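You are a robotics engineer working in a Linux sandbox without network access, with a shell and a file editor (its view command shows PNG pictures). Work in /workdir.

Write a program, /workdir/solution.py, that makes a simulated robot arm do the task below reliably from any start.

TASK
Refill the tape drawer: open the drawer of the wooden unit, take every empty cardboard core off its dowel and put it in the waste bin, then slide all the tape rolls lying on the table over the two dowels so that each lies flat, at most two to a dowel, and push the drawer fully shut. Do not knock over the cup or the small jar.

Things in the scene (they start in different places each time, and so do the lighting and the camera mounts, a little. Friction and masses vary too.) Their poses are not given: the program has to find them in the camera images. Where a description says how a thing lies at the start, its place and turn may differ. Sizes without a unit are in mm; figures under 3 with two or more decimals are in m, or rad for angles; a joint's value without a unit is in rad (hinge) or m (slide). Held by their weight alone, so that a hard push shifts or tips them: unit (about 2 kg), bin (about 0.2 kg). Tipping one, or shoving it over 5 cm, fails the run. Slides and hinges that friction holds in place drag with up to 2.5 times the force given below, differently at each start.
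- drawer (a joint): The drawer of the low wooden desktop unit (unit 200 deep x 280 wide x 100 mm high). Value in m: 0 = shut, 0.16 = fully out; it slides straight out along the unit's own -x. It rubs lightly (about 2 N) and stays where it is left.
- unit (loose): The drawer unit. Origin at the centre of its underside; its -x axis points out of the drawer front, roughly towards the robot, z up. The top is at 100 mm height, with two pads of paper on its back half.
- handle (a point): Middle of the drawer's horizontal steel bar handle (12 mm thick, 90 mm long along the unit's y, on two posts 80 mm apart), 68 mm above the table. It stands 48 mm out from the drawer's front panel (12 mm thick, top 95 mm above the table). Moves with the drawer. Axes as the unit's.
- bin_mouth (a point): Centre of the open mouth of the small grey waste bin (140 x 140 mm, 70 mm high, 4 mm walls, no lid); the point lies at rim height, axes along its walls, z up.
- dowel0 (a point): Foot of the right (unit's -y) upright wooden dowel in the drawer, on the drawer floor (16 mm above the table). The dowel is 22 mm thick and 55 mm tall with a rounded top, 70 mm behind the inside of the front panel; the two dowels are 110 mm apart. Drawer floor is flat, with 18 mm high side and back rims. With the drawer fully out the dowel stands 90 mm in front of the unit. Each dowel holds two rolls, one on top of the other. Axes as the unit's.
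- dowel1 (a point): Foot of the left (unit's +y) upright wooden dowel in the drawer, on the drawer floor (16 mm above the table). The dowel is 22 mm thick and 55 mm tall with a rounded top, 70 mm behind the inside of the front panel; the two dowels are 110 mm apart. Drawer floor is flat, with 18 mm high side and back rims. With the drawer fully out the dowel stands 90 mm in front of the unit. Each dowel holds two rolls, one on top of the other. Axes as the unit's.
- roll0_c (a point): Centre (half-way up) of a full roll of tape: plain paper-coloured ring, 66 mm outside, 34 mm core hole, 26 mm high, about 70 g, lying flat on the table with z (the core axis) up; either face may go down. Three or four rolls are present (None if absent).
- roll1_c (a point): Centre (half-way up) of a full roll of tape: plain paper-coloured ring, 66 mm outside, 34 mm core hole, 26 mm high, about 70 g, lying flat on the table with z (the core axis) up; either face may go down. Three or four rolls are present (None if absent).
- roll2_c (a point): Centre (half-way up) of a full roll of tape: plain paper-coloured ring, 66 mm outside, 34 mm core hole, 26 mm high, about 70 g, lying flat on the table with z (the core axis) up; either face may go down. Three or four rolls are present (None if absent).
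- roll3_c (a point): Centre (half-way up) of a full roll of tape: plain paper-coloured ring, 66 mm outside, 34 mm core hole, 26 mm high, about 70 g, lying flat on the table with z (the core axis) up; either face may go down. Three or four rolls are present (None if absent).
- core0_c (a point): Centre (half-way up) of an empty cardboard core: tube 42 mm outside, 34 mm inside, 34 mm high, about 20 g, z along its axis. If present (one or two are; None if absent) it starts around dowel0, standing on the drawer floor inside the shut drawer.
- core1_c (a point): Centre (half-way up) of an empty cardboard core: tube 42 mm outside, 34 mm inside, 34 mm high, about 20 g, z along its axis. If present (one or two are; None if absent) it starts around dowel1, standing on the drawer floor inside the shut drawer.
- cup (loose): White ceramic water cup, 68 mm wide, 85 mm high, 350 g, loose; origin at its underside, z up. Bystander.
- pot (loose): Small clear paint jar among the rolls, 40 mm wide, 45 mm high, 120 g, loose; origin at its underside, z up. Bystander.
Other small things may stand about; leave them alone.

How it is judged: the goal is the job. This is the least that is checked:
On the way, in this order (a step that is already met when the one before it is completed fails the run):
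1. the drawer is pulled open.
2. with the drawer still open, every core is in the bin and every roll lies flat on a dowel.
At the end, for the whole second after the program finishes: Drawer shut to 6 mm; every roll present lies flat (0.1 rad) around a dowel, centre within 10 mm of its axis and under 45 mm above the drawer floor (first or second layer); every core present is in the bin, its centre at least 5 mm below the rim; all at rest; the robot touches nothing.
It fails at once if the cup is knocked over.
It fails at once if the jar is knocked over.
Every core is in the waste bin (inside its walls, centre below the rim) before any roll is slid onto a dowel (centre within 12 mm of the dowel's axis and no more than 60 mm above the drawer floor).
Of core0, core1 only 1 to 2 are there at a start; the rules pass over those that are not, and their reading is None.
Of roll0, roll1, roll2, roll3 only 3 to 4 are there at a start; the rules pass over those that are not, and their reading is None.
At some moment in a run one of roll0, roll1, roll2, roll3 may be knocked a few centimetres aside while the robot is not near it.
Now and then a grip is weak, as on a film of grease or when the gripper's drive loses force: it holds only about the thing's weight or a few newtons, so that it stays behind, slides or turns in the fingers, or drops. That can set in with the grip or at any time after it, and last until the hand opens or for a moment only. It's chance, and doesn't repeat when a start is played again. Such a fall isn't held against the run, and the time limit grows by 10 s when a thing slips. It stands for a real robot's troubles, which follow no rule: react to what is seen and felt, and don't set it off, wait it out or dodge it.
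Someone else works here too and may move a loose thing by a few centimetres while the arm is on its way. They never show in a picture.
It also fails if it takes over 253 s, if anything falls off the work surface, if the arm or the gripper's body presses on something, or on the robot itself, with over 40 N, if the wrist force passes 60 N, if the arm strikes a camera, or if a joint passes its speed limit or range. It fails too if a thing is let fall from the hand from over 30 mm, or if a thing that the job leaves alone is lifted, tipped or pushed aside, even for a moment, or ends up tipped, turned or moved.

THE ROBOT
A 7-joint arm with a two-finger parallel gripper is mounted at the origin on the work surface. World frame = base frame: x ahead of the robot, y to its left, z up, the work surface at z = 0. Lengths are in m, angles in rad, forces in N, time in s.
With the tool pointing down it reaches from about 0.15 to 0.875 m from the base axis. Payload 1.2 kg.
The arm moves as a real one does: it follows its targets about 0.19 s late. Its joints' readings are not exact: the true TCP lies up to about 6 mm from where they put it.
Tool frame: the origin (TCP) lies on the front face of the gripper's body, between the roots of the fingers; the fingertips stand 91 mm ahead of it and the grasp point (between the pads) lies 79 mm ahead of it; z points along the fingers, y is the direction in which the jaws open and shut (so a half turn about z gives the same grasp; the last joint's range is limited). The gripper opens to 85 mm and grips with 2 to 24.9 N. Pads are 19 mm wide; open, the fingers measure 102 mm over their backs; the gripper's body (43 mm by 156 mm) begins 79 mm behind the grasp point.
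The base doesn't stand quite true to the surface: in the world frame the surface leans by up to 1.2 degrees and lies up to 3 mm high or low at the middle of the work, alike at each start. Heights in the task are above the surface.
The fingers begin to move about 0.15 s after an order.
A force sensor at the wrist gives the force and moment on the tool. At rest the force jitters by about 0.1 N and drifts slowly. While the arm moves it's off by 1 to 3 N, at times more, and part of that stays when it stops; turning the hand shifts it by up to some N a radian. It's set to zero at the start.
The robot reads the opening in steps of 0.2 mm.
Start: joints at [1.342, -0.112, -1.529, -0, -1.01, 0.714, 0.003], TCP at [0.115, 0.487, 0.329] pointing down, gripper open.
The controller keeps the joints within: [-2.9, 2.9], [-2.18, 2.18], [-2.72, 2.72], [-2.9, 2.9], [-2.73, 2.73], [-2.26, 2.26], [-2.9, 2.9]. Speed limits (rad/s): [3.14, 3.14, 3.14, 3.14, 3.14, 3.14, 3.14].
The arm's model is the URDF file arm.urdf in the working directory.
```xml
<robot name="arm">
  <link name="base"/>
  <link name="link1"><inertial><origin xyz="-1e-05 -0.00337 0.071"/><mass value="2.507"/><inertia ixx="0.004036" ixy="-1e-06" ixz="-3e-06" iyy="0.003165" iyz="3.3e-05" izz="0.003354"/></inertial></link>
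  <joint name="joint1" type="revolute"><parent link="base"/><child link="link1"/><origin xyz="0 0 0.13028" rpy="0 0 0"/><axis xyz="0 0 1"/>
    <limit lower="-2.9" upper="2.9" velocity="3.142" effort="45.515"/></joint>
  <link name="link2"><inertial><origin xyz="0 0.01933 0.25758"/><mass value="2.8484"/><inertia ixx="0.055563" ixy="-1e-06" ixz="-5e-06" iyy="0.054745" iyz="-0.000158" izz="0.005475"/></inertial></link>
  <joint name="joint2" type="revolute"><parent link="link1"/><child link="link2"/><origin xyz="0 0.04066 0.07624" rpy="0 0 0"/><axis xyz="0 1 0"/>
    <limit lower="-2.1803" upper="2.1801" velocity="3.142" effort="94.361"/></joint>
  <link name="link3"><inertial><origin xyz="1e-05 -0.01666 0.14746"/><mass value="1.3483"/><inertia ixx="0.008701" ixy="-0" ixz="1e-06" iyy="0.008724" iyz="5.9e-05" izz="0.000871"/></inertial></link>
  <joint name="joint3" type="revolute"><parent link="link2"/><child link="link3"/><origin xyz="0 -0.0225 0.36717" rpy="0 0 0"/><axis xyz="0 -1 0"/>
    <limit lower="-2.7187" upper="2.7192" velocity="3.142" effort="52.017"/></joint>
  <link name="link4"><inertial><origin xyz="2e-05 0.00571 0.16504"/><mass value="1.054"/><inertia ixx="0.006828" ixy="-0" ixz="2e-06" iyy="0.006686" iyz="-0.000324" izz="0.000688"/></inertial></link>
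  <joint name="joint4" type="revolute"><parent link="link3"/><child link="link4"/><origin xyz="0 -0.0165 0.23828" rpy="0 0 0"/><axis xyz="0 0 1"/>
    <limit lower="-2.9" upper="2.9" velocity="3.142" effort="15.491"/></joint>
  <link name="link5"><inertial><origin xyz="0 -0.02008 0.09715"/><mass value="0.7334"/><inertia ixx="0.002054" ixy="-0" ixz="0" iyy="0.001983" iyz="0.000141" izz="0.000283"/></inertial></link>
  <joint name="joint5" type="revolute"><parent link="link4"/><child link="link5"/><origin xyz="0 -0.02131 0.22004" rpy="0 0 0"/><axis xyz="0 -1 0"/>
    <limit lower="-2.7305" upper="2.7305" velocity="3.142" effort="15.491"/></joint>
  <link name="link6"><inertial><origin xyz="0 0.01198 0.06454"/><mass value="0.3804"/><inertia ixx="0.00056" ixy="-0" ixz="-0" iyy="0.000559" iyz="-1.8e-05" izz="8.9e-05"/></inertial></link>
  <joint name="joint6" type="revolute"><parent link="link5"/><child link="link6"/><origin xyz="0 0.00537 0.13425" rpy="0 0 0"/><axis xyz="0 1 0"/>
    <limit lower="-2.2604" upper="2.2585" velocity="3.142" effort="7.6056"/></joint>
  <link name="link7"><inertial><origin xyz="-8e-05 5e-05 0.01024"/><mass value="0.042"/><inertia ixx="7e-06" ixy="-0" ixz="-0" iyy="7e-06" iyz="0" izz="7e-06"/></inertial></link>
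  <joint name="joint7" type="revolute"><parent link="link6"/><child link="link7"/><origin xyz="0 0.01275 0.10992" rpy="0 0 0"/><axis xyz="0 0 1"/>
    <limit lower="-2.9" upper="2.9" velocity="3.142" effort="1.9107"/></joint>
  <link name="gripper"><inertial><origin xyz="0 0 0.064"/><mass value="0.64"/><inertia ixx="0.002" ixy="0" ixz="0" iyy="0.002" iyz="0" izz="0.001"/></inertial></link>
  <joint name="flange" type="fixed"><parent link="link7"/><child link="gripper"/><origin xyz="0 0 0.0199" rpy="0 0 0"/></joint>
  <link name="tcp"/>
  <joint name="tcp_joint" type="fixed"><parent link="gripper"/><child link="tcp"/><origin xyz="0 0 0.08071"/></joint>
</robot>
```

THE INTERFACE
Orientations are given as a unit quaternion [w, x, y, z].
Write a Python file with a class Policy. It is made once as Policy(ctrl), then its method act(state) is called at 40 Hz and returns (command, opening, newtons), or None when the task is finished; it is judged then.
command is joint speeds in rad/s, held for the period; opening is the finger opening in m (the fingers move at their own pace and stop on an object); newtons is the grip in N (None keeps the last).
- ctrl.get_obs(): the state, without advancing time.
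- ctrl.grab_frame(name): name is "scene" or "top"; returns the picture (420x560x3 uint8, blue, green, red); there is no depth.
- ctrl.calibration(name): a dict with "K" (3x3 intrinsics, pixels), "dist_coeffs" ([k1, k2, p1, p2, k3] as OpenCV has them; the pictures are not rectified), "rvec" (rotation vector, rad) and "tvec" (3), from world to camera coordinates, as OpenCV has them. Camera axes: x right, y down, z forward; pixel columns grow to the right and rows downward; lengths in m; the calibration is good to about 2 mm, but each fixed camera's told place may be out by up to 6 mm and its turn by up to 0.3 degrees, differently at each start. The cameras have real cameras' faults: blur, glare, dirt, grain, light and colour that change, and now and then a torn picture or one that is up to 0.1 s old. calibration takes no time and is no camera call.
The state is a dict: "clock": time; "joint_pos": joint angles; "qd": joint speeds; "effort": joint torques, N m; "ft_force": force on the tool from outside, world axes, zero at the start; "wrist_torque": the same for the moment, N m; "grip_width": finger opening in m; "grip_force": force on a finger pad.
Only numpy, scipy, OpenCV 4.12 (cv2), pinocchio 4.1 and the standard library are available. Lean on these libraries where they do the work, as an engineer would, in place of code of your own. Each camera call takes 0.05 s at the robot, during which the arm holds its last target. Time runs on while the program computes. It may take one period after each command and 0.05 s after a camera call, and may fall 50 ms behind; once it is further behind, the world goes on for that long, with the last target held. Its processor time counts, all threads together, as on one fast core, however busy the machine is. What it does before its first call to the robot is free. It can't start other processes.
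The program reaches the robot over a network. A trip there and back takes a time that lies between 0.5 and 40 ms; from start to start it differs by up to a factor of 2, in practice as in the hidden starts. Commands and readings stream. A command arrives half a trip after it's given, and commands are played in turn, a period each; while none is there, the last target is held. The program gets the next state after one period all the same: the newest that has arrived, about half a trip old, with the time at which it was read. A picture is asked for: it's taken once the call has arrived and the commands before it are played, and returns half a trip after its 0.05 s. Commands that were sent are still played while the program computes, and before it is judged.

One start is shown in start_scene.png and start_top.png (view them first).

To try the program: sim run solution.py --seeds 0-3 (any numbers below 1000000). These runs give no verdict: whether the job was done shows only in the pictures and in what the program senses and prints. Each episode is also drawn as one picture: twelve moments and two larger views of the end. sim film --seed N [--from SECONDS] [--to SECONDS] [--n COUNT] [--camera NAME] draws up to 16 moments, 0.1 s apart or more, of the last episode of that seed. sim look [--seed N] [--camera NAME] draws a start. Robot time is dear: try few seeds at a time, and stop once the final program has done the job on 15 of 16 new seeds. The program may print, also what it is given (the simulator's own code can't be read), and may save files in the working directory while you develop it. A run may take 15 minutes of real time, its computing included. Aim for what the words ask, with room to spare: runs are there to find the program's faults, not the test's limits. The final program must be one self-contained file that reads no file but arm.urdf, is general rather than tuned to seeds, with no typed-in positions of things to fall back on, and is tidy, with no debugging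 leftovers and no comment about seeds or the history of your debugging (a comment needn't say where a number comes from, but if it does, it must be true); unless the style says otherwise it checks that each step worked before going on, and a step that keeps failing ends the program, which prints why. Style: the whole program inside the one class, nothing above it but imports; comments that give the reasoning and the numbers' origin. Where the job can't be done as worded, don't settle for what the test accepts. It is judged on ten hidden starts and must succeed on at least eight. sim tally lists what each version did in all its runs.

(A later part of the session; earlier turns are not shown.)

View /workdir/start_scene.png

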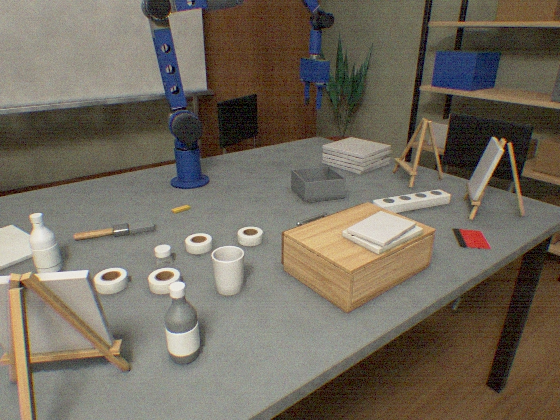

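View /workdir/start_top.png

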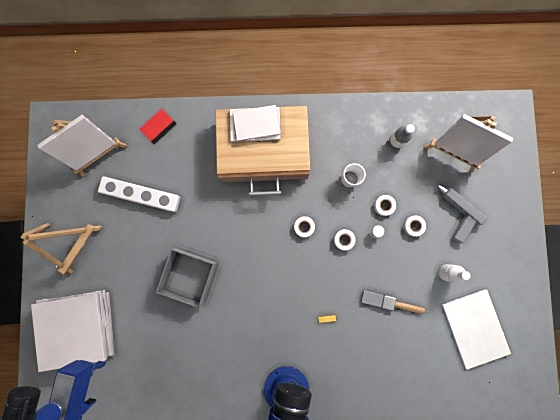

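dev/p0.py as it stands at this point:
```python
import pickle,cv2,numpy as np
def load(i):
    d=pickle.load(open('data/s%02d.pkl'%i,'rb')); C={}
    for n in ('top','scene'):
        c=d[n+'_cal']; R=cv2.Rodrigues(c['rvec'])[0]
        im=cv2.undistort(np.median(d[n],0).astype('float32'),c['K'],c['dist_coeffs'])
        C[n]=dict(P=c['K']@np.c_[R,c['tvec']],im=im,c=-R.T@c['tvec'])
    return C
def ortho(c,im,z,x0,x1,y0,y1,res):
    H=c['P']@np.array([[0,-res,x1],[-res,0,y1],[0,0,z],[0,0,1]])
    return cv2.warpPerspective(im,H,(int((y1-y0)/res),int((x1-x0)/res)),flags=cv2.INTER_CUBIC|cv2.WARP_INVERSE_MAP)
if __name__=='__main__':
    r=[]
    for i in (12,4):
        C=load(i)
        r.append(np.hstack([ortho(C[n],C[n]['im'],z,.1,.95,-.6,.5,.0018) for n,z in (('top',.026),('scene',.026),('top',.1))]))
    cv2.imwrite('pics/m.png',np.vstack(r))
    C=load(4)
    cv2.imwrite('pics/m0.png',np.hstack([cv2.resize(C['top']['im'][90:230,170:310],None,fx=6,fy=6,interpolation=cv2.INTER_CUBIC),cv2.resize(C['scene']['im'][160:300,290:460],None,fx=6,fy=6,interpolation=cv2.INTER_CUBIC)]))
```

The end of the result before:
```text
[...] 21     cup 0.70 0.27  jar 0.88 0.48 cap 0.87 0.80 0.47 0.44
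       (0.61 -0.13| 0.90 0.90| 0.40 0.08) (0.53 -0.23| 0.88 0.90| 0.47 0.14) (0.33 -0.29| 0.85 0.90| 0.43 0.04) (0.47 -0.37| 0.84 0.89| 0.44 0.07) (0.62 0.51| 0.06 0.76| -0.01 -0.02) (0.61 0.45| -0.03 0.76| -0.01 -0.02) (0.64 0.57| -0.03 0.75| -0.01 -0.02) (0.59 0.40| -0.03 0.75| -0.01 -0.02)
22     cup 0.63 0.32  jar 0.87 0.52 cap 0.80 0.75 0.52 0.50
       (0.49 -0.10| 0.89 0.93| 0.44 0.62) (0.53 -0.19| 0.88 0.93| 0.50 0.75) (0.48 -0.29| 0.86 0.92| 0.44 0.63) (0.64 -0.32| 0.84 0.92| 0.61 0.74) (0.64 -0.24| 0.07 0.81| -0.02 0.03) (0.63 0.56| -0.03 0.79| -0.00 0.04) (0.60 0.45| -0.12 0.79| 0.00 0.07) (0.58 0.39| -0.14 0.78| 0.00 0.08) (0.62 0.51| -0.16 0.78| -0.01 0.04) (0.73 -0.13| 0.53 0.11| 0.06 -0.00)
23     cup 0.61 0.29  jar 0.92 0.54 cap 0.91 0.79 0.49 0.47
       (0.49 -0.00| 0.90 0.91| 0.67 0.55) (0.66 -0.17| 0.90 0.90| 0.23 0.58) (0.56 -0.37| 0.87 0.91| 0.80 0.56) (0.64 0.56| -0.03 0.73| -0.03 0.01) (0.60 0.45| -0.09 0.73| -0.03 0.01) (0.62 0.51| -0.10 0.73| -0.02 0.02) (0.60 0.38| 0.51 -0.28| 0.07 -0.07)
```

```bash
cd /workdir; cat > solution.py <<'E'
import itertools
from types import SimpleNamespace

import cv2
import numpy as np
import pinocchio as pin
from scipy.optimize import least_squares


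class Policy:
    """Refills the tape drawer."""

    DT = 0.025
    TIP = 0.091
    FLOOR, DOWEL_TOP, DOWEL_D = 0.016, 0.071, 0.022
    DOWEL_X, DOWEL_Y = -0.030, (-0.055, 0.055)
    BAR_X, BAR_Z, BAR_D = -0.160, 0.068, 0.012
    ROLL_D, ROLL_H, HOLE_D = 0.066, 0.026, 0.034
    CORE_D = 0.042
    ROUND = {"cup": (0.085, 0.029, 0.035, 0.040), "jar": (0.045, -1, 0.020, 0.028),
             "bottle": (0.140, -1, 0.013, 0.020)}
    PROFILE = {"cup": [(0.034, 0.085)], "jar": [(0.020, 0.045)],
               "bottle": [(0.029, 0.105), (0.022, 0.120), (0.015, 0.140)]}
    VIEW = np.array([[0.12, -0.62], [0.92, 0.60]])
    RES = 0.002
    LOW, HIGH = 0.122, 0.170
    PARK = np.array([0.26, -0.03])
    GRIP_Z = 0.004
    TRIES = 4

    class Stuck(Exception):
        """A step that keeps failing."""

    def __init__(self, ctrl):
        cv2.setNumThreads(1)
        self.ctrl = ctrl
        self.model = pin.buildModelFromUrdf("arm.urdf")
        self.data = self.model.createData()
        self.tcp = self.model.getFrameId("tcp")
        self.cams = self.top, self.scene = [self.camera(n) for n in ("top", "scene")]
        self.offset = np.zeros(3)
        self.opening, self.newtons = 0.085, 5.0
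        self.travel = 0.0
        self.stands = []
        self.stack = [0, 0]
        self.holding, self.lost_at = False, None
        self.script = self.job()

    def act(self, state):
        self.state = state
        try:
            return next(self.script, None)
        except self.Stuck as why:
            self.say(f"giving up: {why}")
            return None

    def say(self, text):
        print(f"[{self.state['clock']:5.1f} s] {text}")

    # ------------------------------------------------------------------ cameras

    def camera(self, name):
        cal = self.ctrl.calibration(name)
        K, R = np.array(cal["K"]), cv2.Rodrigues(np.array(cal["rvec"]))[0]
        maps = cv2.initUndistortRectifyMap(K, np.array(cal["dist_coeffs"]), None, K, (560, 420), cv2.CV_32FC1)
        cam = SimpleNamespace(name=name, K=K, told_R=R, told_eye=-R.T @ np.ravel(cal["tvec"]), maps=maps)
        self.aim(cam, np.zeros(6), np.zeros(3))
        return cam

    @staticmethod
    def aim(cam, error, lean):
        tilt = cv2.Rodrigues(np.array([lean[0], lean[1], 0.0]))[0]
        middle = np.array([0.5, 0.0, 0.0])
        R = cv2.Rodrigues(error[3:])[0] @ cam.told_R @ tilt
        cam.eye = tilt.T @ (cam.told_eye + error[:3] - middle - [0, 0, lean[2]]) + middle
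        cam.P = cam.K @ np.c_[R, -R @ cam.eye]

    def shoot(self):
        pin.framesForwardKinematics(self.model, self.data, np.array(self.state["joint_pos"]))
        hand = self.data.oMf[self.tcp]
        joints = [m.translation.copy() for m in self.data.oMi]
        limbs = [(a, b, 0.06) for a, b in zip(joints[:6], joints[1:7])]
        limbs += [(joints[6], hand.act(np.array([0, 0, -0.07])), 0.03)]
        limbs += [(hand.act(np.array([0, -0.06, z])), hand.act(np.array([0, 0.06, z])), 0.03) for z in (-0.02, -0.06)]
        half = self.state["grip_width"] / 2 + 0.004
        limbs += [(hand.act(np.array([0, y, 0])), hand.act(np.array([0, y, 0.085])), 0.012) for y in (-half, half)]
        for cam in self.cams:
            a, b, c = (self.ctrl.grab_frame(cam.name) for _ in range(3))
            median = np.maximum(np.minimum(a, b), np.minimum(np.maximum(a, b), c))
            cam.img = cv2.remap(median.astype(np.float32), *cam.maps, cv2.INTER_LINEAR,
                                borderMode=cv2.BORDER_REPLICATE)
            cam.clear = np.ones(cam.img.shape[:2], np.float32)
            for start, end, radius in limbs:
                ends = self.project(cam, np.array([start, end])).astype(int).tolist()
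                width = 2 * radius * cam.K[0, 0] / np.linalg.norm((start + end) / 2 - cam.eye)
                cv2.line(cam.clear, *ends, 0, int(width) + 1)
            smooth = cv2.GaussianBlur(cam.img, (0, 0), 0.7)
            gx, gy = cv2.Sobel(smooth, -1, 1, 0, scale=1 / 8), cv2.Sobel(smooth, -1, 0, 1, scale=1 / 8)
            xx, yy, xy = (cv2.transform(g, np.full((1, 3), 1 / 3)) for g in (gx * gx, gy * gy, gx * gy))
            grain = 4 * np.median((xx + yy)[::4, ::4]) + 2
            cam.edges = cv2.merge([g * cam.clear / (xx + yy + grain) for g in (xx - yy, 2 * xy)])

    @staticmethod
    def project(cam, points):
        h = points @ cam.P[:, :3].T + cam.P[:, 3]
        return h[..., :2] / h[..., 2:]

    @staticmethod
    def sample(img, uv):
        return cv2.remap(img, uv.astype(np.float32), None, cv2.INTER_LINEAR)

    def plan_view(self, cam, img, z, lo, hi):
        H = cam.P @ np.array([[0, self.RES, lo[0]], [self.RES, 0, lo[1]], [0, 0, z], [0, 0, 1]])
        rows, cols = np.round((hi - lo) / self.RES).astype(int) + 1
        return cv2.warpPerspective(img, H, (cols, rows), flags=cv2.INTER_LINEAR | cv2.WARP_INVERSE_MAP,
                                   borderMode=cv2.BORDER_REPLICATE)

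    # ------------------------------------------------- boxes, found by their edges

    @staticmethod
    def heading(angle):
        return np.array([np.cos(angle), np.sin(angle)])

    @staticmethod
    def placed(pose, points):
        c, s = np.cos(pose[2]), np.sin(pose[2])
        return np.asarray(points) @ np.array([[c, s, 0], [-s, c, 0], [0, 0, 1]]) + [pose[0], pose[1], 0]

    @staticmethod
    def wire(segments, spacing=0.018):
        points, tangents = [], []
        for a, b in np.array(segments, float):
            length = np.linalg.norm(b - a)
            n = max(2, round(length / spacing))
            points.append(a + np.outer((np.arange(n) + 0.5) / n, b - a))
            tangents.append(np.tile((b - a) / length, (n, 1)))
        return np.vstack(points), np.vstack(tangents)

    @staticmethod
    def square(half, z):
        corners = [(-half, -half, z), (half, -half, z), (half, half, z), (-half, half, z)]
        return list(zip(corners, corners[1:] + corners[:1]))

    def unit_wire(self, cam):
        a, b, h = 0.10, 0.14, 0.10
        edges = [[(-a, -b, h), (-a, b, h)], [(-a, -b, h), (a, -b, h)], [(-a, b, h), (a, b, h)],
                 [(a, -b, h), (a, -0.05, h)], [(a, 0.10, h), (a, b, h)]]
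        if cam is self.scene:
            edges += [[(-a, -b, 0), (a, -b, 0)], [(a, -b, 0), (a, b, 0)],
                      [(a, b, 0), (a, b, h)], [(a, -b, 0), (a, -b, h)]]
        return self.wire(edges)

    def drawer_wire(self, cam):
        if cam is self.scene:
            return self.wire([[(-0.112, -0.138, 0.01), (-0.112, -0.138, 0.095)],
                              [(-0.112, -0.138, 0.095), (-0.112, 0.138, 0.095)]], 0.01)
        panel = [[(x, -0.135, 0.095), (x, 0.135, 0.095)] for x in (-0.100, -0.112)]
        bar = [[(self.BAR_X + r, -0.045, self.BAR_Z), (self.BAR_X + r, 0.045, self.BAR_Z)] for r in (-0.006, 0.006)]
        return self.wire(panel + 3 * bar, 0.01)

    def bin_wire(self, cam):
        return self.wire(self.square(0.069, 0.070) + (self.square(0.066, 0.004) if cam is self.top else []))

    def outline(self, cam, pose, wire):
        uv = self.project(cam, self.placed(pose, wire[0]))
        along = self.project(cam, self.placed(pose, wire[0] + 0.002 * wire[1])) - uv
        return uv, along[:, ::-1] * [1, -1] / np.linalg.norm(along, axis=1, keepdims=True)

    def edge_scores(self, cams, model, places, yaws, blur):
        scores = np.zeros((len(yaws), len(places)))
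        for cam in cams:
            wire, edges = model(cam), cv2.GaussianBlur(cam.edges, (0, 0), blur)
            shifts = (places @ cam.P[:, :2].T).astype(np.float32)[:, None]
            for score, yaw in zip(scores, yaws):
                nx, ny = self.outline(cam, [*places.mean(0), yaw], wire)[1].T
                h = (self.placed([0, 0, yaw], wire[0]) @ cam.P[:, :3].T + cam.P[:, 3]).astype(np.float32) + shifts
                seen = self.sample(edges, h[..., :2] / h[..., 2:]).reshape(len(places), -1)
                score += seen @ np.c_[nx * nx - ny * ny, 2 * nx * ny].ravel().astype(np.float32) / len(nx)
        return scores / len(cams)

    def find_box(self, cams, model, pose, span, turn, step):
        for span, turn, step in ((span, turn, step), (step, 8 * step, 0.002)):
            axes = [np.linspace(-s, s, 2 * round(s / step) + 1) for s in np.broadcast_to(span, 2)]
            places = np.array(list(itertools.product(*axes))) + pose[:2]
            yaws = pose[2] + np.linspace(-turn, turn, 2 * round(turn / (8 * step)) + 1)
            scores = self.edge_scores(cams, model, places, yaws, max(0.5, 130 * step))
            i, j = np.unravel_index(scores.argmax(), scores.shape)
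            pose = np.r_[places[j], yaws[i]]
        return pose, scores[i, j]

    def edge_gaps(self, cam, pose):
        wire = self.unit_wire(cam)
        uv, normal = self.outline(cam, pose, wire)
        steps = np.arange(-3, 3.01, 0.25)
        line = uv[:, None] + steps[:, None] * normal[:, None]
        along = normal[:, None, ::-1] * [1, -1]
        profile = np.mean([self.sample(cam.img, line + k * along) for k in (-1.5, -0.5, 0.5, 1.5)], axis=0)
        jump = np.linalg.norm(profile[:, 8:] - profile[:, :-8], axis=2)
        weight = np.maximum(jump - 0.7 * jump.max(1, keepdims=True), 1e-9)
        shift = weight @ steps[4:-4] / weight.sum(1)
        good = (jump.max(1) > 12) & (abs(shift) < 1.5) & (self.sample(cam.clear, line).min(1) > 0.5)
        seen = uv + shift[:, None] * normal
        return lambda p: ((self.project(cam, self.placed(p, wire[0])) - seen) * normal).sum(1)[good]

    def track_unit(self):
        pose, score = self.find_box(self.cams, self.unit_wire, self.unit, 0.06, 0.2, 0.006)
        if score > 0.3:
            gaps = [self.edge_gaps(cam, pose) for cam in self.cams]
            self.unit = least_squares(lambda p: np.concatenate([g(p) for g in gaps]), pose,
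                                      loss="soft_l1", f_scale=0.5).x

    def track_bin(self):
        pose, score = self.find_box(self.cams, self.bin_wire, self.bin, 0.07, 0.4, 0.005)
        if score > 0.2:
            self.bin = pose

    def measure_travel(self):
        travels = np.arange(-0.004, 0.166, 0.0005)
        places = self.unit[:2] - np.outer(travels, self.heading(self.unit[2]))
        scores = self.edge_scores(self.cams, self.drawer_wire, places, [self.unit[2]], 0.7)[0]
        near = abs(travels - travels[scores.argmax()]) < 0.004
        self.travel = np.average(travels, weights=near * np.maximum(scores - 0.8 * scores.max(), 1e-9))

    def on_drawer(self, x, y):
        return self.placed(self.unit, [x - self.travel, y, 0])[:2]

    def dowel(self, k):
        return self.on_drawer(self.DOWEL_X, self.DOWEL_Y[k])

    # --------------------------------------------- round things, found by template

    def ring_map(self, cam, shape, lo, hi):
        z, inner, outer, rim = shape
        n = int(rim / self.RES) + 1
        r = np.hypot(*np.mgrid[-n:n + 1, -n:n + 1]) * self.RES
        window = ((r <= rim) / np.sum(r <= rim)).astype(np.float32)
        ring = np.clip((r - inner) / 0.003 + 0.5, 0, 1) * np.clip((outer - r) / 0.003 + 0.5, 0, 1)
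        ring -= (ring * window).sum()
        ring *= window / np.sqrt((ring * ring * window).sum())
        view = self.plan_view(cam, cam.img[..., 0], z, lo - n * self.RES, hi + n * self.RES)
        variance = cv2.filter2D(view * view, -1, window) - cv2.filter2D(view, -1, window) ** 2
        match = cv2.filter2D(view, -1, ring.astype(np.float32)) / np.sqrt(np.maximum(variance, 0) + 16)
        return match[n:-n, n:-n] * self.plan_view(cam, cam.clear, z, lo, hi)

    def peaks(self, scores, lo, least):
        scores = scores.copy()
        while True:
            _, best, _, (j, i) = cv2.minMaxLoc(scores)
            if best < least:
                return
            i0, j0 = max(i - 2, 0), max(j - 2, 0)
            m = cv2.moments(np.maximum(scores[i0:i + 3, j0:j + 3] - (best - 0.1), 0))
            yield lo + self.RES * np.array([i0 + m["m01"] / m["m00"], j0 + m["m10"] / m["m00"]]), best
            cv2.circle(scores, (j, i), round(0.045 / self.RES), -9, -1)

    def best_ring(self, cams, shape, centre, span):
        lo = centre - span
        scores = np.mean([self.ring_map(cam, shape, lo, lo + 2 * span) for cam in cams], axis=0)
        return next(self.peaks(scores, lo, -2))

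    def roll_shape(self, z, rim):
        return z + self.ROLL_H, self.HOLE_D / 2, self.ROLL_D / 2, rim

    def brown_hole(self, cam, xy):
        turn = self.heading(np.linspace(0, 2 * np.pi, 24)).T
        hole, ring = (self.sample(cam.img, self.project(cam, np.c_[xy + r * turn, np.full(24, self.ROLL_H)])[None])
                      .mean((0, 1)) + 1 for r in (0.012, 0.025))
        return hole[2] / hole[0] > 1.16 * ring[2] / ring[0]

    def in_drawer(self, xy, margin=0.0):
        x, y, _ = self.placed([0, 0, -self.unit[2]], [*(xy - self.unit[:2]), 0])
        return -0.1 - self.travel - margin < x < -0.1 + margin and abs(y) < 0.12 + margin

    def find_rolls(self, lo, hi):
        top = self.ring_map(self.top, self.roll_shape(0, 0.038), lo, hi)
        side = self.ring_map(self.scene, self.roll_shape(0, 0.033), lo, hi)
        places = [xy for xy, _ in self.peaks(top, lo, 0.66)]
        places += [xy for xy, _ in self.peaks(side, lo, 0.85)
                   if self.brown_hole(self.scene, xy) and not self.in_drawer(xy, 0.03)
                   and all(np.linalg.norm(xy - p) > 0.045 for p in places)]
        rolls = []
        for xy in places:
            z = self.FLOOR if self.in_drawer(xy) else 0.0
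            if any(np.linalg.norm(xy - self.dowel(k)) < 0.02 for k in range(2) if z):
                continue
            if any(np.linalg.norm(xy - s.xy) < 0.035 for s in self.stands if s.kind == "cup"):
                continue
            views = [self.best_ring([cam], self.roll_shape(z, 0.030), xy, 0.02) for cam in self.cams]
            weights = [max(score - 0.8, 0) for _, score in views]
            if sum(weights) > 0:
                xy = np.average([p for p, _ in views], axis=0, weights=weights)
            rolls.append(SimpleNamespace(xy=xy, z=z, views=views))
        return rolls

    def register(self):
        poses = []
        for cam in self.cams:
            poses.append(self.find_box([cam], self.unit_wire, self.unit, 0.04, 0.06, 0.008)[0])
        gaps = [self.edge_gaps(cam, pose) for cam, pose in zip(self.cams, poses)]
        rolls = [r for r in self.find_rolls(*self.VIEW) if min(score for _, score in r.views) > 0.85]
        pixels = [[self.project(cam, np.r_[r.views[k][0], self.ROLL_H]) for r in rolls]
                  for k, cam in enumerate(self.cams)]
        spread = np.r_[np.tile([0.0035] * 3 + [0.003] * 3, 2), 0.008, 0.008, 0.002]

        def misfit(x):
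            parts = [x[:15] / spread]
            for k, cam in enumerate(self.cams):
                self.aim(cam, x[6 * k:6 * k + 6], x[12:15])
                parts.append(gaps[k](x[15:18]))
                parts += [(self.project(cam, np.r_[xy, self.ROLL_H]) - uv) / 0.35
                          for xy, uv in zip(x[18:].reshape(-1, 2), pixels[k])]
            return np.concatenate(parts)

        start = np.concatenate([np.zeros(15), poses[0], *(r.xy for r in rolls)])
        best = least_squares(misfit, start, loss="soft_l1", x_scale=0.003, max_nfev=40).x
        misfit(best)
        self.unit = best[15:18]

    def first_look(self):
        self.shoot()
        lo, hi = self.VIEW
        middle = np.r_[(lo + hi) / 2, 0]
        self.unit, score = self.find_box([self.top], self.unit_wire, middle + [0.15, 0, 0], (0.2, 0.35), 0.4, 0.01)
        if score < 0.45:
            raise self.Stuck("the drawer unit is not to be seen")
        self.register()
        self.bin, score = self.find_box(self.cams, self.bin_wire, middle - [0.1, 0, 0], (0.25, 0.5), np.pi / 4, 0.008)
        if score < 0.25:
            raise self.Stuck("the bin is not to be seen")
        self.rolls = self.find_rolls(lo, hi)
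        for kind, least, most in (("cup", 0.3, 1), ("jar", 0.5, 1), ("bottle", 0.55, 4)):
            scores = np.mean([self.ring_map(cam, self.ROUND[kind], lo, hi) for cam in self.cams], axis=0)
            found = (SimpleNamespace(kind=kind, xy=xy, score=score) for xy, score in self.peaks(scores, lo, least)
                     if all(np.linalg.norm(xy - other.xy) > 0.045 for other in self.rolls + self.stands))
            self.stands += list(itertools.islice(found, most))

    def look(self):
        yield from self.settle()
        self.shoot()
        self.track_unit()
        for stand in self.stands:
            xy, score = self.best_ring(self.cams, self.ROUND[stand.kind], stand.xy, 0.06)
            if score > 0.8 * stand.score:
                stand.xy = xy
        yield from self.tick()

    def survey(self):
        """Steps out of the cameras' way and finds everything afresh."""
        yield from self.fly(self.PARK, self.pose[3], self.HIGH)
        yield from self.look()
        self.measure_travel()
        self.rolls = self.find_rolls(*self.VIEW)
        yield from self.tick()

    # ------------------------------------------------------------------- planning

    def obstacles(self):
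        """Everything known, as upright cylinders (x, y, radius, top)."""
        rows = [(*s.xy, *part) for s in self.stands for part in self.PROFILE[s.kind]]
        rows += [(*r.xy, self.ROLL_D / 2, r.z + self.ROLL_H) for r in self.rolls]
        rows += [(*self.dowel(k), self.ROLL_D / 2 if self.stack[k] else 0.011, self.DOWEL_TOP) for k in range(2)]
        front = -0.106 - self.travel
        walls = [(self.unit, 0.006, [[(x, -0.134, 0.1), (x, 0.134, 0.1)] for x in (-0.094, 0.094)]
                  + [[(-0.094, y, 0.1), (0.094, y, 0.1)] for y in (-0.134, 0.134)]
                  + [[(front, -0.134, 0.095), (front, 0.134, 0.095)]]
                  + [[(front, y, 0.034), (-0.1, y, 0.034)] for y in (-0.122, 0.122)]
                  + [[(front - 0.054, -0.045, 0.074), (front - 0.054, 0.045, 0.074)]]
                  + [[(front, y, 0.074), (front - 0.054, y, 0.074)] for y in (-0.04, 0.04)]),
                 (self.bin, 0.002, self.square(0.068, 0.070))]
        for pose, radius, segments in walls:
            rows += [(x, y, radius, z) for x, y, z in self.placed(pose, self.wire(segments, 0.006)[0])]
        return np.array(rows)

    def best_jaws(self, xy, z, opening):
        """The jaw direction that leaves the hand most room at a grasp, and that room."""
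        things = self.obstacles()
        things = things[np.linalg.norm(things[:, :2] - xy, axis=1) > 0.02]
        yaws = np.radians(np.arange(0, 180, 4))
        along = np.abs((things[:, :2] - xy) @ self.heading(yaws))
        across = np.abs((things[:, :2] - xy) @ self.heading(yaws + np.pi / 2))
        room = np.full(len(yaws), np.inf)
        for near, far, half, bottom in ((opening / 2, opening / 2 + 0.009, 0.010, z), (0, 0.078, 0.022, z + 0.084)):
            gap = np.hypot(np.maximum(np.maximum(near - along, along - far), 0), np.maximum(across - half, 0))
            room = np.minimum(room, np.maximum(gap - things[:, 2:3], 2 * (bottom - things[:, 3:])).min(0))
        patch = np.array(list(itertools.product(opening / 2 + np.arange(0.003, 0.019, 0.003),
                                                np.arange(-0.015, 0.016, 0.003), [z + 0.01])))
        strength = cv2.magnitude(*cv2.split(self.top.edges))
        clutter = np.array([self.sample(strength, self.project(
            self.top, np.array([self.placed([*xy, yaw + half], patch) for half in (0, np.pi)]))).mean()
            for yaw in yaws])
        best = np.argmax(0.025 * np.tanh(room / 0.025) - 0.02 * clutter)
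        return yaws[best], room[best]

    def route(self, goal):
        """A via point that keeps a carried thing from passing over what a drop would upset."""
        start = self.pose[:2]
        vias = (start + goal) / 2 + np.array(list(itertools.product(np.linspace(-0.2, 0.2, 17), repeat=2)))
        vias = vias[np.linalg.norm(vias, axis=1) > 0.25]
        u = np.linspace(0, 1, 16)[:, None, None]
        paths = np.concatenate([start + u * (vias - start), vias + u * (goal - vias)])
        steps = np.linalg.norm(np.diff(paths, axis=0), axis=2)
        cost = np.ones(paths.shape[:2])
        for thing in self.stands:
            cost += 12 * np.clip((0.11 - np.linalg.norm(paths - thing.xy, axis=2)) / 0.06, 0, 1)
        for x, y, radius, _ in self.obstacles()[::2]:
            cost = np.maximum(cost, 3.0 * (np.hypot(paths[..., 0] - x, paths[..., 1] - y) < radius + 0.035))
        best = np.argmin((steps * cost[1:]).sum(0))
        bottles = [s.xy for s in self.stands if s.kind == "bottle"]
        near_bottle = any(np.linalg.norm(paths[:, best] - xy, axis=1).min() < 0.095 for xy in bottles)
        return vias[best], self.HIGH if near_bottle else self.LOW

    # --------------------------------------------------------------------- motion

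    def measured(self):
        pin.framesForwardKinematics(self.model, self.data, np.array(self.state["joint_pos"]))
        return self.data.oMf[self.tcp].act(np.array([0, 0, self.TIP])) - self.offset

    def tick(self):
        c, s = self.heading(self.pose[3])
        R = np.array([[-s, c, 0], [c, s, 0], [0, 0, -1]])
        goal = self.pose[:3] + self.offset + [0, 0, self.TIP]
        q = self.q + 0.01 * (self.posture - self.q) * [0, 1, 1, 1, 1, 1, 0]
        for _ in range(3):
            J = pin.computeFrameJacobian(self.model, self.data, q, self.tcp, pin.LOCAL_WORLD_ALIGNED)
            pin.framesForwardKinematics(self.model, self.data, q)
            hand = self.data.oMf[self.tcp]
            error = np.r_[goal - hand.translation, pin.log3(R @ hand.rotation.T)]
            q = q + J.T @ np.linalg.solve(J @ J.T + 1e-5 * np.eye(6), error)
        q = np.clip(q, self.model.lowerPositionLimit + 0.05, self.model.upperPositionLimit - 0.05)
        speeds = (q - self.q) / self.DT
        speeds /= max(1.0, np.abs(speeds).max() / 2.3)
        self.q = self.q + speeds * self.DT
        yield speeds, self.opening, self.newtons
        if self.holding and self.state["grip_width"] < 0.015:
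            self.holding, self.lost_at = False, self.measured()

    def wait(self, seconds):
        for _ in range(round(seconds / self.DT)):
            yield from self.tick()

    def settle(self):
        for _ in range(round(0.8 / self.DT)):
            if np.linalg.norm(self.measured() - self.pose[:3]) < 0.0015:
                break
            yield from self.tick()

    def move(self, *waypoints, speed=0.35):
        points = np.array([self.pose, *waypoints])
        legs = np.diff(points, axis=0)
        spans = np.maximum(np.linalg.norm(legs[:, :3], axis=1) / speed, np.abs(legs[:, 3]) / 1.3)
        times = np.r_[0, np.cumsum(spans + 1e-6)]
        if times[-1] < 0.002:
            return
        window = np.hanning(16)
        clock = np.arange(-15 * self.DT, times[-1] + 16 * self.DT, self.DT)
        track = [np.convolve(np.interp(clock, times, axis), window / window.sum(), "valid") for axis in points.T]
        for pose in np.transpose(track):
            self.pose = pose
            yield from self.tick()

    def lift(self, z, speed=0.25):
        yield from self.move([*self.pose[:2], z, self.pose[3]], speed=speed)

    def nearest_yaw(self, xy, yaw):
        options = yaw + np.pi * np.arange(-3, 4)
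        options = options[np.abs(np.arctan2(xy[1], xy[0]) + np.pi / 2 - options) < 2.4]
        return options[np.argmin(np.abs(options - self.pose[3]))]

    def fly(self, xy, yaw, z):
        if self.pose[2] < self.LOW:
            yield from self.lift(max(z, self.LOW))
        yield from self.move([*xy, z, self.nearest_yaw(xy, yaw)])

    def carry(self, xy, yaw):
        via, z = self.route(xy)
        yield from self.lift(z, speed=0.15)
        if self.holding:
            yaw = self.nearest_yaw(xy, yaw)
            yield from self.move([*via, z, (yaw + self.pose[3]) / 2], [*xy, self.LOW, yaw], speed=0.25)

    def force(self, ticks=4):
        total = np.zeros(3)
        for _ in range(ticks):
            yield from self.tick()
            total += self.state["ft_force"]
        return total / ticks

    def feel(self, *stages, limit=3.0):
        """Moves straight up or down through (height, speed) stages; True if something is touched."""
        yield from self.settle()
        zero = yield from self.force()
        sign = np.sign(stages[-1][0] - self.pose[2])
        for z, speed in stages:
            while sign * (z - self.measured()[2]) > 0.0015:
                self.pose[2] += sign * np.clip(sign * (z - self.pose[2]), 0, speed * self.DT)
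                yield from self.tick()
                if -sign * (self.state["ft_force"][2] - zero[2]) > limit:
                    self.pose[2] = self.measured()[2]
                    return True
                if self.pose[2] == z and z != stages[-1][0]:
                    break
        return False

    def close(self, newtons):
        self.opening, self.newtons = 0.0, newtons
        yield from self.wait(0.25)
        widths = []
        while len(widths) < 5 or (np.ptp(widths[-5:]) > 0.0005 and len(widths) < 60):
            widths.append(self.state["grip_width"])
            yield from self.tick()
        return widths[-1]

    def open(self, width):
        self.holding, self.opening, self.newtons = False, width, 10.0
        for _ in range(round(1.2 / self.DT)):
            yield from self.tick()
            if self.state["grip_width"] > width - 0.002:
                break

    def relax(self, zero):
        """Gives way along the jaws until the gripped thing no longer pushes on the hand."""
        axis = np.r_[self.heading(self.pose[3]), 0]
        self.pose[:3] += axis * ((self.measured() - self.pose[:3]) @ axis)
        yield from self.wait(0.25)
        for n in range(round(1.5 / self.DT)):
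            push = (self.state["ft_force"] - zero) @ axis
            if n > 10 and abs(push) < 0.3:
                break
            self.pose[:3] += axis * np.clip(push, -4, 4) * 0.002 * self.DT
            yield from self.tick()

    def correct(self, felt, seen, yaw):
        """Shifts the arm-to-camera offset along one direction so that felt and seen places agree."""
        axis = self.heading(yaw)
        shift = axis * ((felt - seen) @ axis)
        if np.linalg.norm(self.offset[:2] + shift) > 0.02:
            return False
        self.offset[:2] += shift
        self.pose[:2] -= shift
        return True

    def hover(self, target, z):
        """Flies over target() = (xy, jaw direction) and follows it if a last look shows it moved."""
        for _ in range(self.TRIES):
            xy, yaw = target()
            yield from self.fly(xy, yaw, z)
            yield from self.look()
            if np.linalg.norm(target()[0] - xy) < 0.005:
                break
        yield from self.fly(*target(), z)

    # ------------------------------------------------------------------- the job

    def slide_drawer(self, goal):
        """Grips the bar and slides the drawer to goal; returns where the bar was felt at the end."""
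        self.opening = 0.044
        yield from self.hover(lambda: (self.on_drawer(self.BAR_X, 0), self.unit[2]), self.LOW)
        if (yield from self.feel((0.09, 0.12), (self.BAR_Z - 0.013, 0.05))):
            return None
        zero = yield from self.force()
        yield from self.close(2.0)
        yield from self.relax(zero)
        felt = None
        if abs(self.state["grip_width"] - self.BAR_D) < 0.006:
            self.newtons = 20.0
            stroke = np.r_[self.heading(self.unit[2]) * (self.travel - goal), 0, 0]
            end = self.pose + stroke
            yield from self.move(end - stroke * min(1, 0.012 / np.linalg.norm(stroke)), speed=0.1)
            yield from self.move(end, speed=0.03)
            yield from self.wait(0.3)
            if goal > 0:
                yield from self.relax(zero)
            if abs(self.state["grip_width"] - self.BAR_D) < 0.002:
                felt = self.measured()[:2]
        yield from self.open(0.04)
        return felt

    def open_drawer(self):
        for _ in range(self.TRIES):
            felt = yield from self.slide_drawer(0.157)
            yield from self.survey()
            self.say(f"drawer is {1000 * self.travel:.0f} mm open")
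            if (self.travel > 0.148 and felt is not None
                    and self.correct(felt, self.on_drawer(self.BAR_X, 0), self.unit[2])):
                return
        raise self.Stuck("the drawer does not open")

    def shut_drawer(self):
        for _ in range(self.TRIES):
            yield from self.slide_drawer(-0.003)
            yield from self.survey()
            self.say(f"drawer is {1000 * self.travel:.1f} mm from shut")
            if self.travel < 0.003:
                return
        raise self.Stuck("the drawer does not shut")

    def probe_dowel(self, k):
        """Closes the jaws low around a dowel and returns their width, or None if the way is blocked."""
        self.opening = 0.076
        yield from self.hover(lambda: (self.dowel(k), self.unit[2] + np.pi / 2), self.LOW)
        if (yield from self.feel((0.07, 0.12), (self.FLOOR + 0.012, 0.05))):
            return None
        zero = yield from self.force()
        yield from self.close(2.0)
        yield from self.relax(zero)
        return self.state["grip_width"]

    def bin_core(self, count):
        """Carries the gripped core to the bin and lets go of it just above the bin's floor."""
        def spot():
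            yaw = self.bin[2] + np.pi / 2 * np.round((self.unit[2] + np.pi / 2 - self.bin[2]) / (np.pi / 2))
            return self.bin[:2] + self.heading(yaw + np.pi / 2) * (0.026 if count else -0.026), yaw

        yield from self.carry(*spot())
        for _ in range(self.TRIES):
            if not self.holding:
                return False
            yield from self.look()
            self.track_bin()
            yield from self.fly(*spot(), self.LOW)
            yield from self.feel((0.095, 0.1), (0.020, 0.06), limit=2.5)
            if self.holding and self.pose[2] < 0.06:
                yield from self.open(0.056)
                return True
            yield from self.lift(self.LOW)
        raise self.Stuck("the core does not go into the bin")

    def remove_cores(self):
        binned, aligned = 0, False
        todo = [0, 1]
        for _ in range(3 * self.TRIES):
            if not todo and aligned:
                return
            k = todo[0] if todo else 1
            width = yield from self.probe_dowel(k)
            if width is not None and abs(width - self.DOWEL_D) < 0.003:
                aligned = self.correct(self.measured()[:2], self.dowel(k), self.unit[2] + np.pi / 2)
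                self.say(f"dowel {k} is bare")
                todo = todo[1:]
                yield from self.open(0.05)
            elif width is not None and abs(width - self.CORE_D) < 0.005:
                self.newtons, self.holding = 15.0, True
                yield from self.wait(0.2)
                yield from self.feel((0.09, 0.08), limit=8.0)
                if (yield from self.bin_core(binned)):
                    self.say(f"core from dowel {k} is in the bin")
                    binned, todo = binned + 1, todo[1:]
                else:
                    self.say(f"core slipped at {self.lost_at}")
                    yield from self.survey()
            else:
                yield from self.open(0.076)
                yield from self.survey()
        raise self.Stuck("the cores do not come off")

    def pick_roll(self):
        """Grips the roll with most room about it; False if that fails."""
        self.opening = 0.083
        roll = max(self.rolls, key=lambda r: self.best_jaws(r.xy, r.z + 0.002, self.opening)[1])
        yaw, room = self.best_jaws(roll.xy, roll.z + 0.002, self.opening)
        yield from self.fly(roll.xy, yaw, self.HIGH)
        before = [s.xy for s in self.stands] + [self.unit[:2]]
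        yield from self.look()
        moved = np.abs(np.array(before) - ([s.xy for s in self.stands] + [self.unit[:2]])).max() > 0.006
        seen = self.find_rolls(roll.xy - 0.14, roll.xy + 0.14)
        moved |= any(min(np.linalg.norm(new.xy - old.xy) for old in self.rolls) > 0.005 for new in seen)
        self.say(f"roll {roll.xy} yaw {yaw:.2f} room {room:.3f} moved {moved} seen {[r.xy for r in seen]}")
        if moved:
            return False
        touched = yield from self.feel((roll.z + 0.06, 0.2), (roll.z + 0.012, 0.06), (roll.z - 0.016, 0.025))
        self.say(f"touch {touched} {self.measured()}")
        if not touched or self.pose[2] > roll.z + 0.014:
            return False
        yield from self.lift(self.pose[2] + self.GRIP_Z)
        width = yield from self.close(5.0)
        if abs(width - self.ROLL_D) > 0.0025:
            yield from self.open(0.083)
            return False
        self.newtons, self.holding = 24.0, True
        self.rolls.remove(roll)
        self.picked = roll
        yield from self.wait(0.2)
        return True

    def thread_roll(self, k):
        """Slides the gripped roll down dowel k until it rests; False if it is lost or will not go."""
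        yaw = self.unit[2] + np.pi / 2
        yield from self.carry(self.dowel(k), yaw)
        if not self.holding:
            return False
        yield from self.look()
        top = self.DOWEL_TOP + self.GRIP_Z
        seat = self.FLOOR + self.stack[k] * self.ROLL_H + self.GRIP_Z
        for dx, dy in ((0, 0), (6, 0), (-6, 0), (0, 6), (0, -6), (11, 0), (-11, 0)):
            if not self.holding:
                return False
            xy = self.on_drawer(self.DOWEL_X + dx / 1000, self.DOWEL_Y[k] + dy / 1000)
            yield from self.move([*xy, self.pose[2], self.nearest_yaw(xy, self.unit[2] + np.pi / 2)])
            yield from self.feel((top + 0.012, 0.1), (top - 0.012, 0.03), (seat + 0.008, 0.06),
                                 (seat - 0.012, 0.025), limit=4.0)
            self.say(f"try {dx} {dy} z {self.pose[2]:.4f} seat {seat:.3f} F {self.state['ft_force']}")
            if self.holding and self.pose[2] < top - 0.012:
                yield from self.open(0.077)
                return True
            yield from self.lift(self.pose[2] + 0.008)
        return False

    def load_rolls(self, count):
        for _ in range(count + 2 * self.TRIES):
            yield from self.survey()
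            if not self.rolls:
                break
            if not (yield from self.pick_roll()):
                continue
            k = int(self.stack[1] <= self.stack[0])
            if (yield from self.thread_roll(k)):
                self.stack[k] += 1
                self.say(f"roll is on dowel {k}")
            elif self.holding:
                yield from self.carry(self.picked.xy, self.pose[3])
                yield from self.feel((0.05, 0.1), (-0.01, 0.03))
                yield from self.open(0.083)
            else:
                self.say(f"roll slipped at {self.lost_at}")
        if self.rolls or sum(self.stack) < count:
            raise self.Stuck(f"only {sum(self.stack)} of {count} rolls are on the dowels")

    def job(self):
        for _ in range(12):
            yield np.zeros(7), self.opening, self.newtons
        self.first_look()
        yield np.zeros(7), self.opening, self.newtons
        self.q = np.array(self.state["joint_pos"])
        self.posture = self.q * [1, 1, 1, 0, 1, 1, 1]
        tip = self.measured()
        jaws = self.data.oMf[self.tcp].rotation[:, 1]
        self.pose = np.r_[tip, np.arctan2(jaws[1], jaws[0]) % (2 * np.pi)]
        count = len(self.rolls)
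        self.say(f"{count} rolls on the table")
        yield from self.open_drawer()
        yield from self.remove_cores()
        yield from self.load_rolls(count)
        yield from self.shut_drawer()
        self.say("done")
E
cat > dev/wrap.txt <<'E'

import pickle, time, os
Base = Policy
class Rec:
    def __init__(s, c): s.c=c; s.frames=[]
    def calibration(s,n): return s.c.calibration(n)
    def get_obs(s): return s.c.get_obs()
    def grab_frame(s,n):
        f=s.c.grab_frame(n); s.frames.append((n,f)); return f
class Policy(Base):
    def __init__(s, ctrl):
        s.rec=Rec(ctrl); s.log=[]; s.shots=[]; np.set_printoptions(precision=4,suppress=True); super().__init__(s.rec)
    def shoot(s):
        s.rec.frames=[]; super().shoot()
        s.shots.append(dict(st=s.state,frames=s.rec.frames,unit=getattr(s,'unit',None),travel=s.travel,P=[c.P for c in s.cams],stack=list(s.stack),offset=s.offset.copy(),holding=s.holding))
    def correct(s,*a):
        r=super().correct(*a); s.say('  offset %s'%(s.offset*1000).round(1)); return r
    def act(s, st):
        try: r=super().act(st)
        except Exception:
            import traceback; print(traceback.format_exc()); r=None
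        if hasattr(s,'pose'): s.log.append((st['clock'],s.pose.copy(),s.measured(),st['ft_force'],st['wrist_torque'],st['grip_width'],st['grip_force'],st['joint_pos'],s.opening))
        if r is None:
            f='data/r_%d.pkl'%(time.time()*1e6); pickle.dump((s.log,s.shots,{n:s.ctrl.calibration(n) for n in ('top','scene')}),open(f,'wb')); print('FILE',f)
        return r
E
cat > dev/go.sh <<'E'
#!/bin/bash
cd /workdir; cat solution.py dev/wrap.txt $2 > dev/w.py; sim run dev/w.py --seeds $1 > out.txt 2>&1
python3 - <<'P'
import re,os
t=open('out.txt').read()
for b in re.split(r'(?m)^(?=seed \d+:)',t):
    m=re.match(r'seed (\d+):.*?FILE (\S+)',b,re.S)
    if m: os.rename(m[2],'data/run%s.pkl'%m[1])
P
grep -v FILE out.txt; cat out.txt >> all.txt
E
chmod +x dev/go.sh
cat > dev/off.py <<'E'
import sys,pickle,time,numpy as np,cv2
sys.path.insert(0,'/workdir')
from solution import Policy
np.set_printoptions(precision=3,suppress=True,linewidth=200)
class C:
    def __init__(s,cal): s.cal=cal
    def calibration(s,n): return s.cal[n]
    def grab_frame(s,n):
        i=[k for k,f in enumerate(s.frames) if f[0]==n][0]; return s.frames.pop(i)[1]
def start(i):
    d=pickle.load(open('data/s%02d.pkl'%i,'rb')); c=C({n:d[n+'_cal'] for n in ('top','scene')}); c.frames=[(n,f) for n in ('top','scene') for f in d[n]]
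    p=Policy(c); p.state=d['st']; p.first_look(); return p
def run(i):
    log,shots,cal=pickle.load(open('data/run%d.pkl'%i,'rb')); c=C(cal); p=Policy(c); p.state=shots[0]['st']; c.frames=list(shots[0]['frames']); p.first_look(); return p,log,shots
def goto(p,s):
    p.state=s['st']; p.ctrl.frames=list(s['frames']); p.shoot(); p.unit=s['unit']; p.travel=s['travel']; p.stack=s['stack']; p.track_unit()
if __name__=='__main__':
  ims=[]
  for i in range(24):
    t=time.process_time(); p=start(i); t=time.process_time()-t; p.measure_travel(); p.bin0=p.bin
    print(i,'%.2f'%t,p.unit,p.bin,'%.1f'%(p.travel*1e3),len(p.rolls),[(s.kind,round(s.score,2)) for s in p.stands])
    p.travel=.157; im=cv2.resize(p.top.img.astype('uint8'),None,fx=2,fy=2); P=lambda q:(2*p.project(p.top,np.array(q))+.5).round().astype(int)
    for x,y,r,z in p.obstacles(): cv2.circle(im,P([x,y,z]).tolist(),int(r*660),(0,0,255),1)
    for r in p.rolls:
        yaw,room=p.best_jaws(r.xy,.002,.083)
        for a in (1,-1): cv2.polylines(im,[P(p.placed([*r.xy,yaw],[[a*x,y,.01] for x,y in ((.0415,-.01),(.0415,.01),(.051,.01),(.051,-.01))]))],True,(0,255,0),2)
        cv2.putText(im,'%d'%(room*1e3),P([*r.xy,.026]).tolist(),0,.5,(255,0,0),2)
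        p.pose=np.r_[r.xy,0,0]; via,z=p.route(p.dowel(0)); cv2.polylines(im,[P([[*r.xy,0],[*via,0],[*p.dowel(0),0]])],False,(255,255,0) if z<.15 else (255,0,255),1)
    ims.append(cv2.resize(im[180:680,200:1000],None,fx=.75,fy=.75,interpolation=cv2.INTER_AREA))
  for k in range(2): cv2.imwrite('pics/m%d.png'%k,np.vstack([np.hstack(ims[12*k+j:12*k+j+3]) for j in range(0,12,3)]))
E
python3 dev/off.py
```

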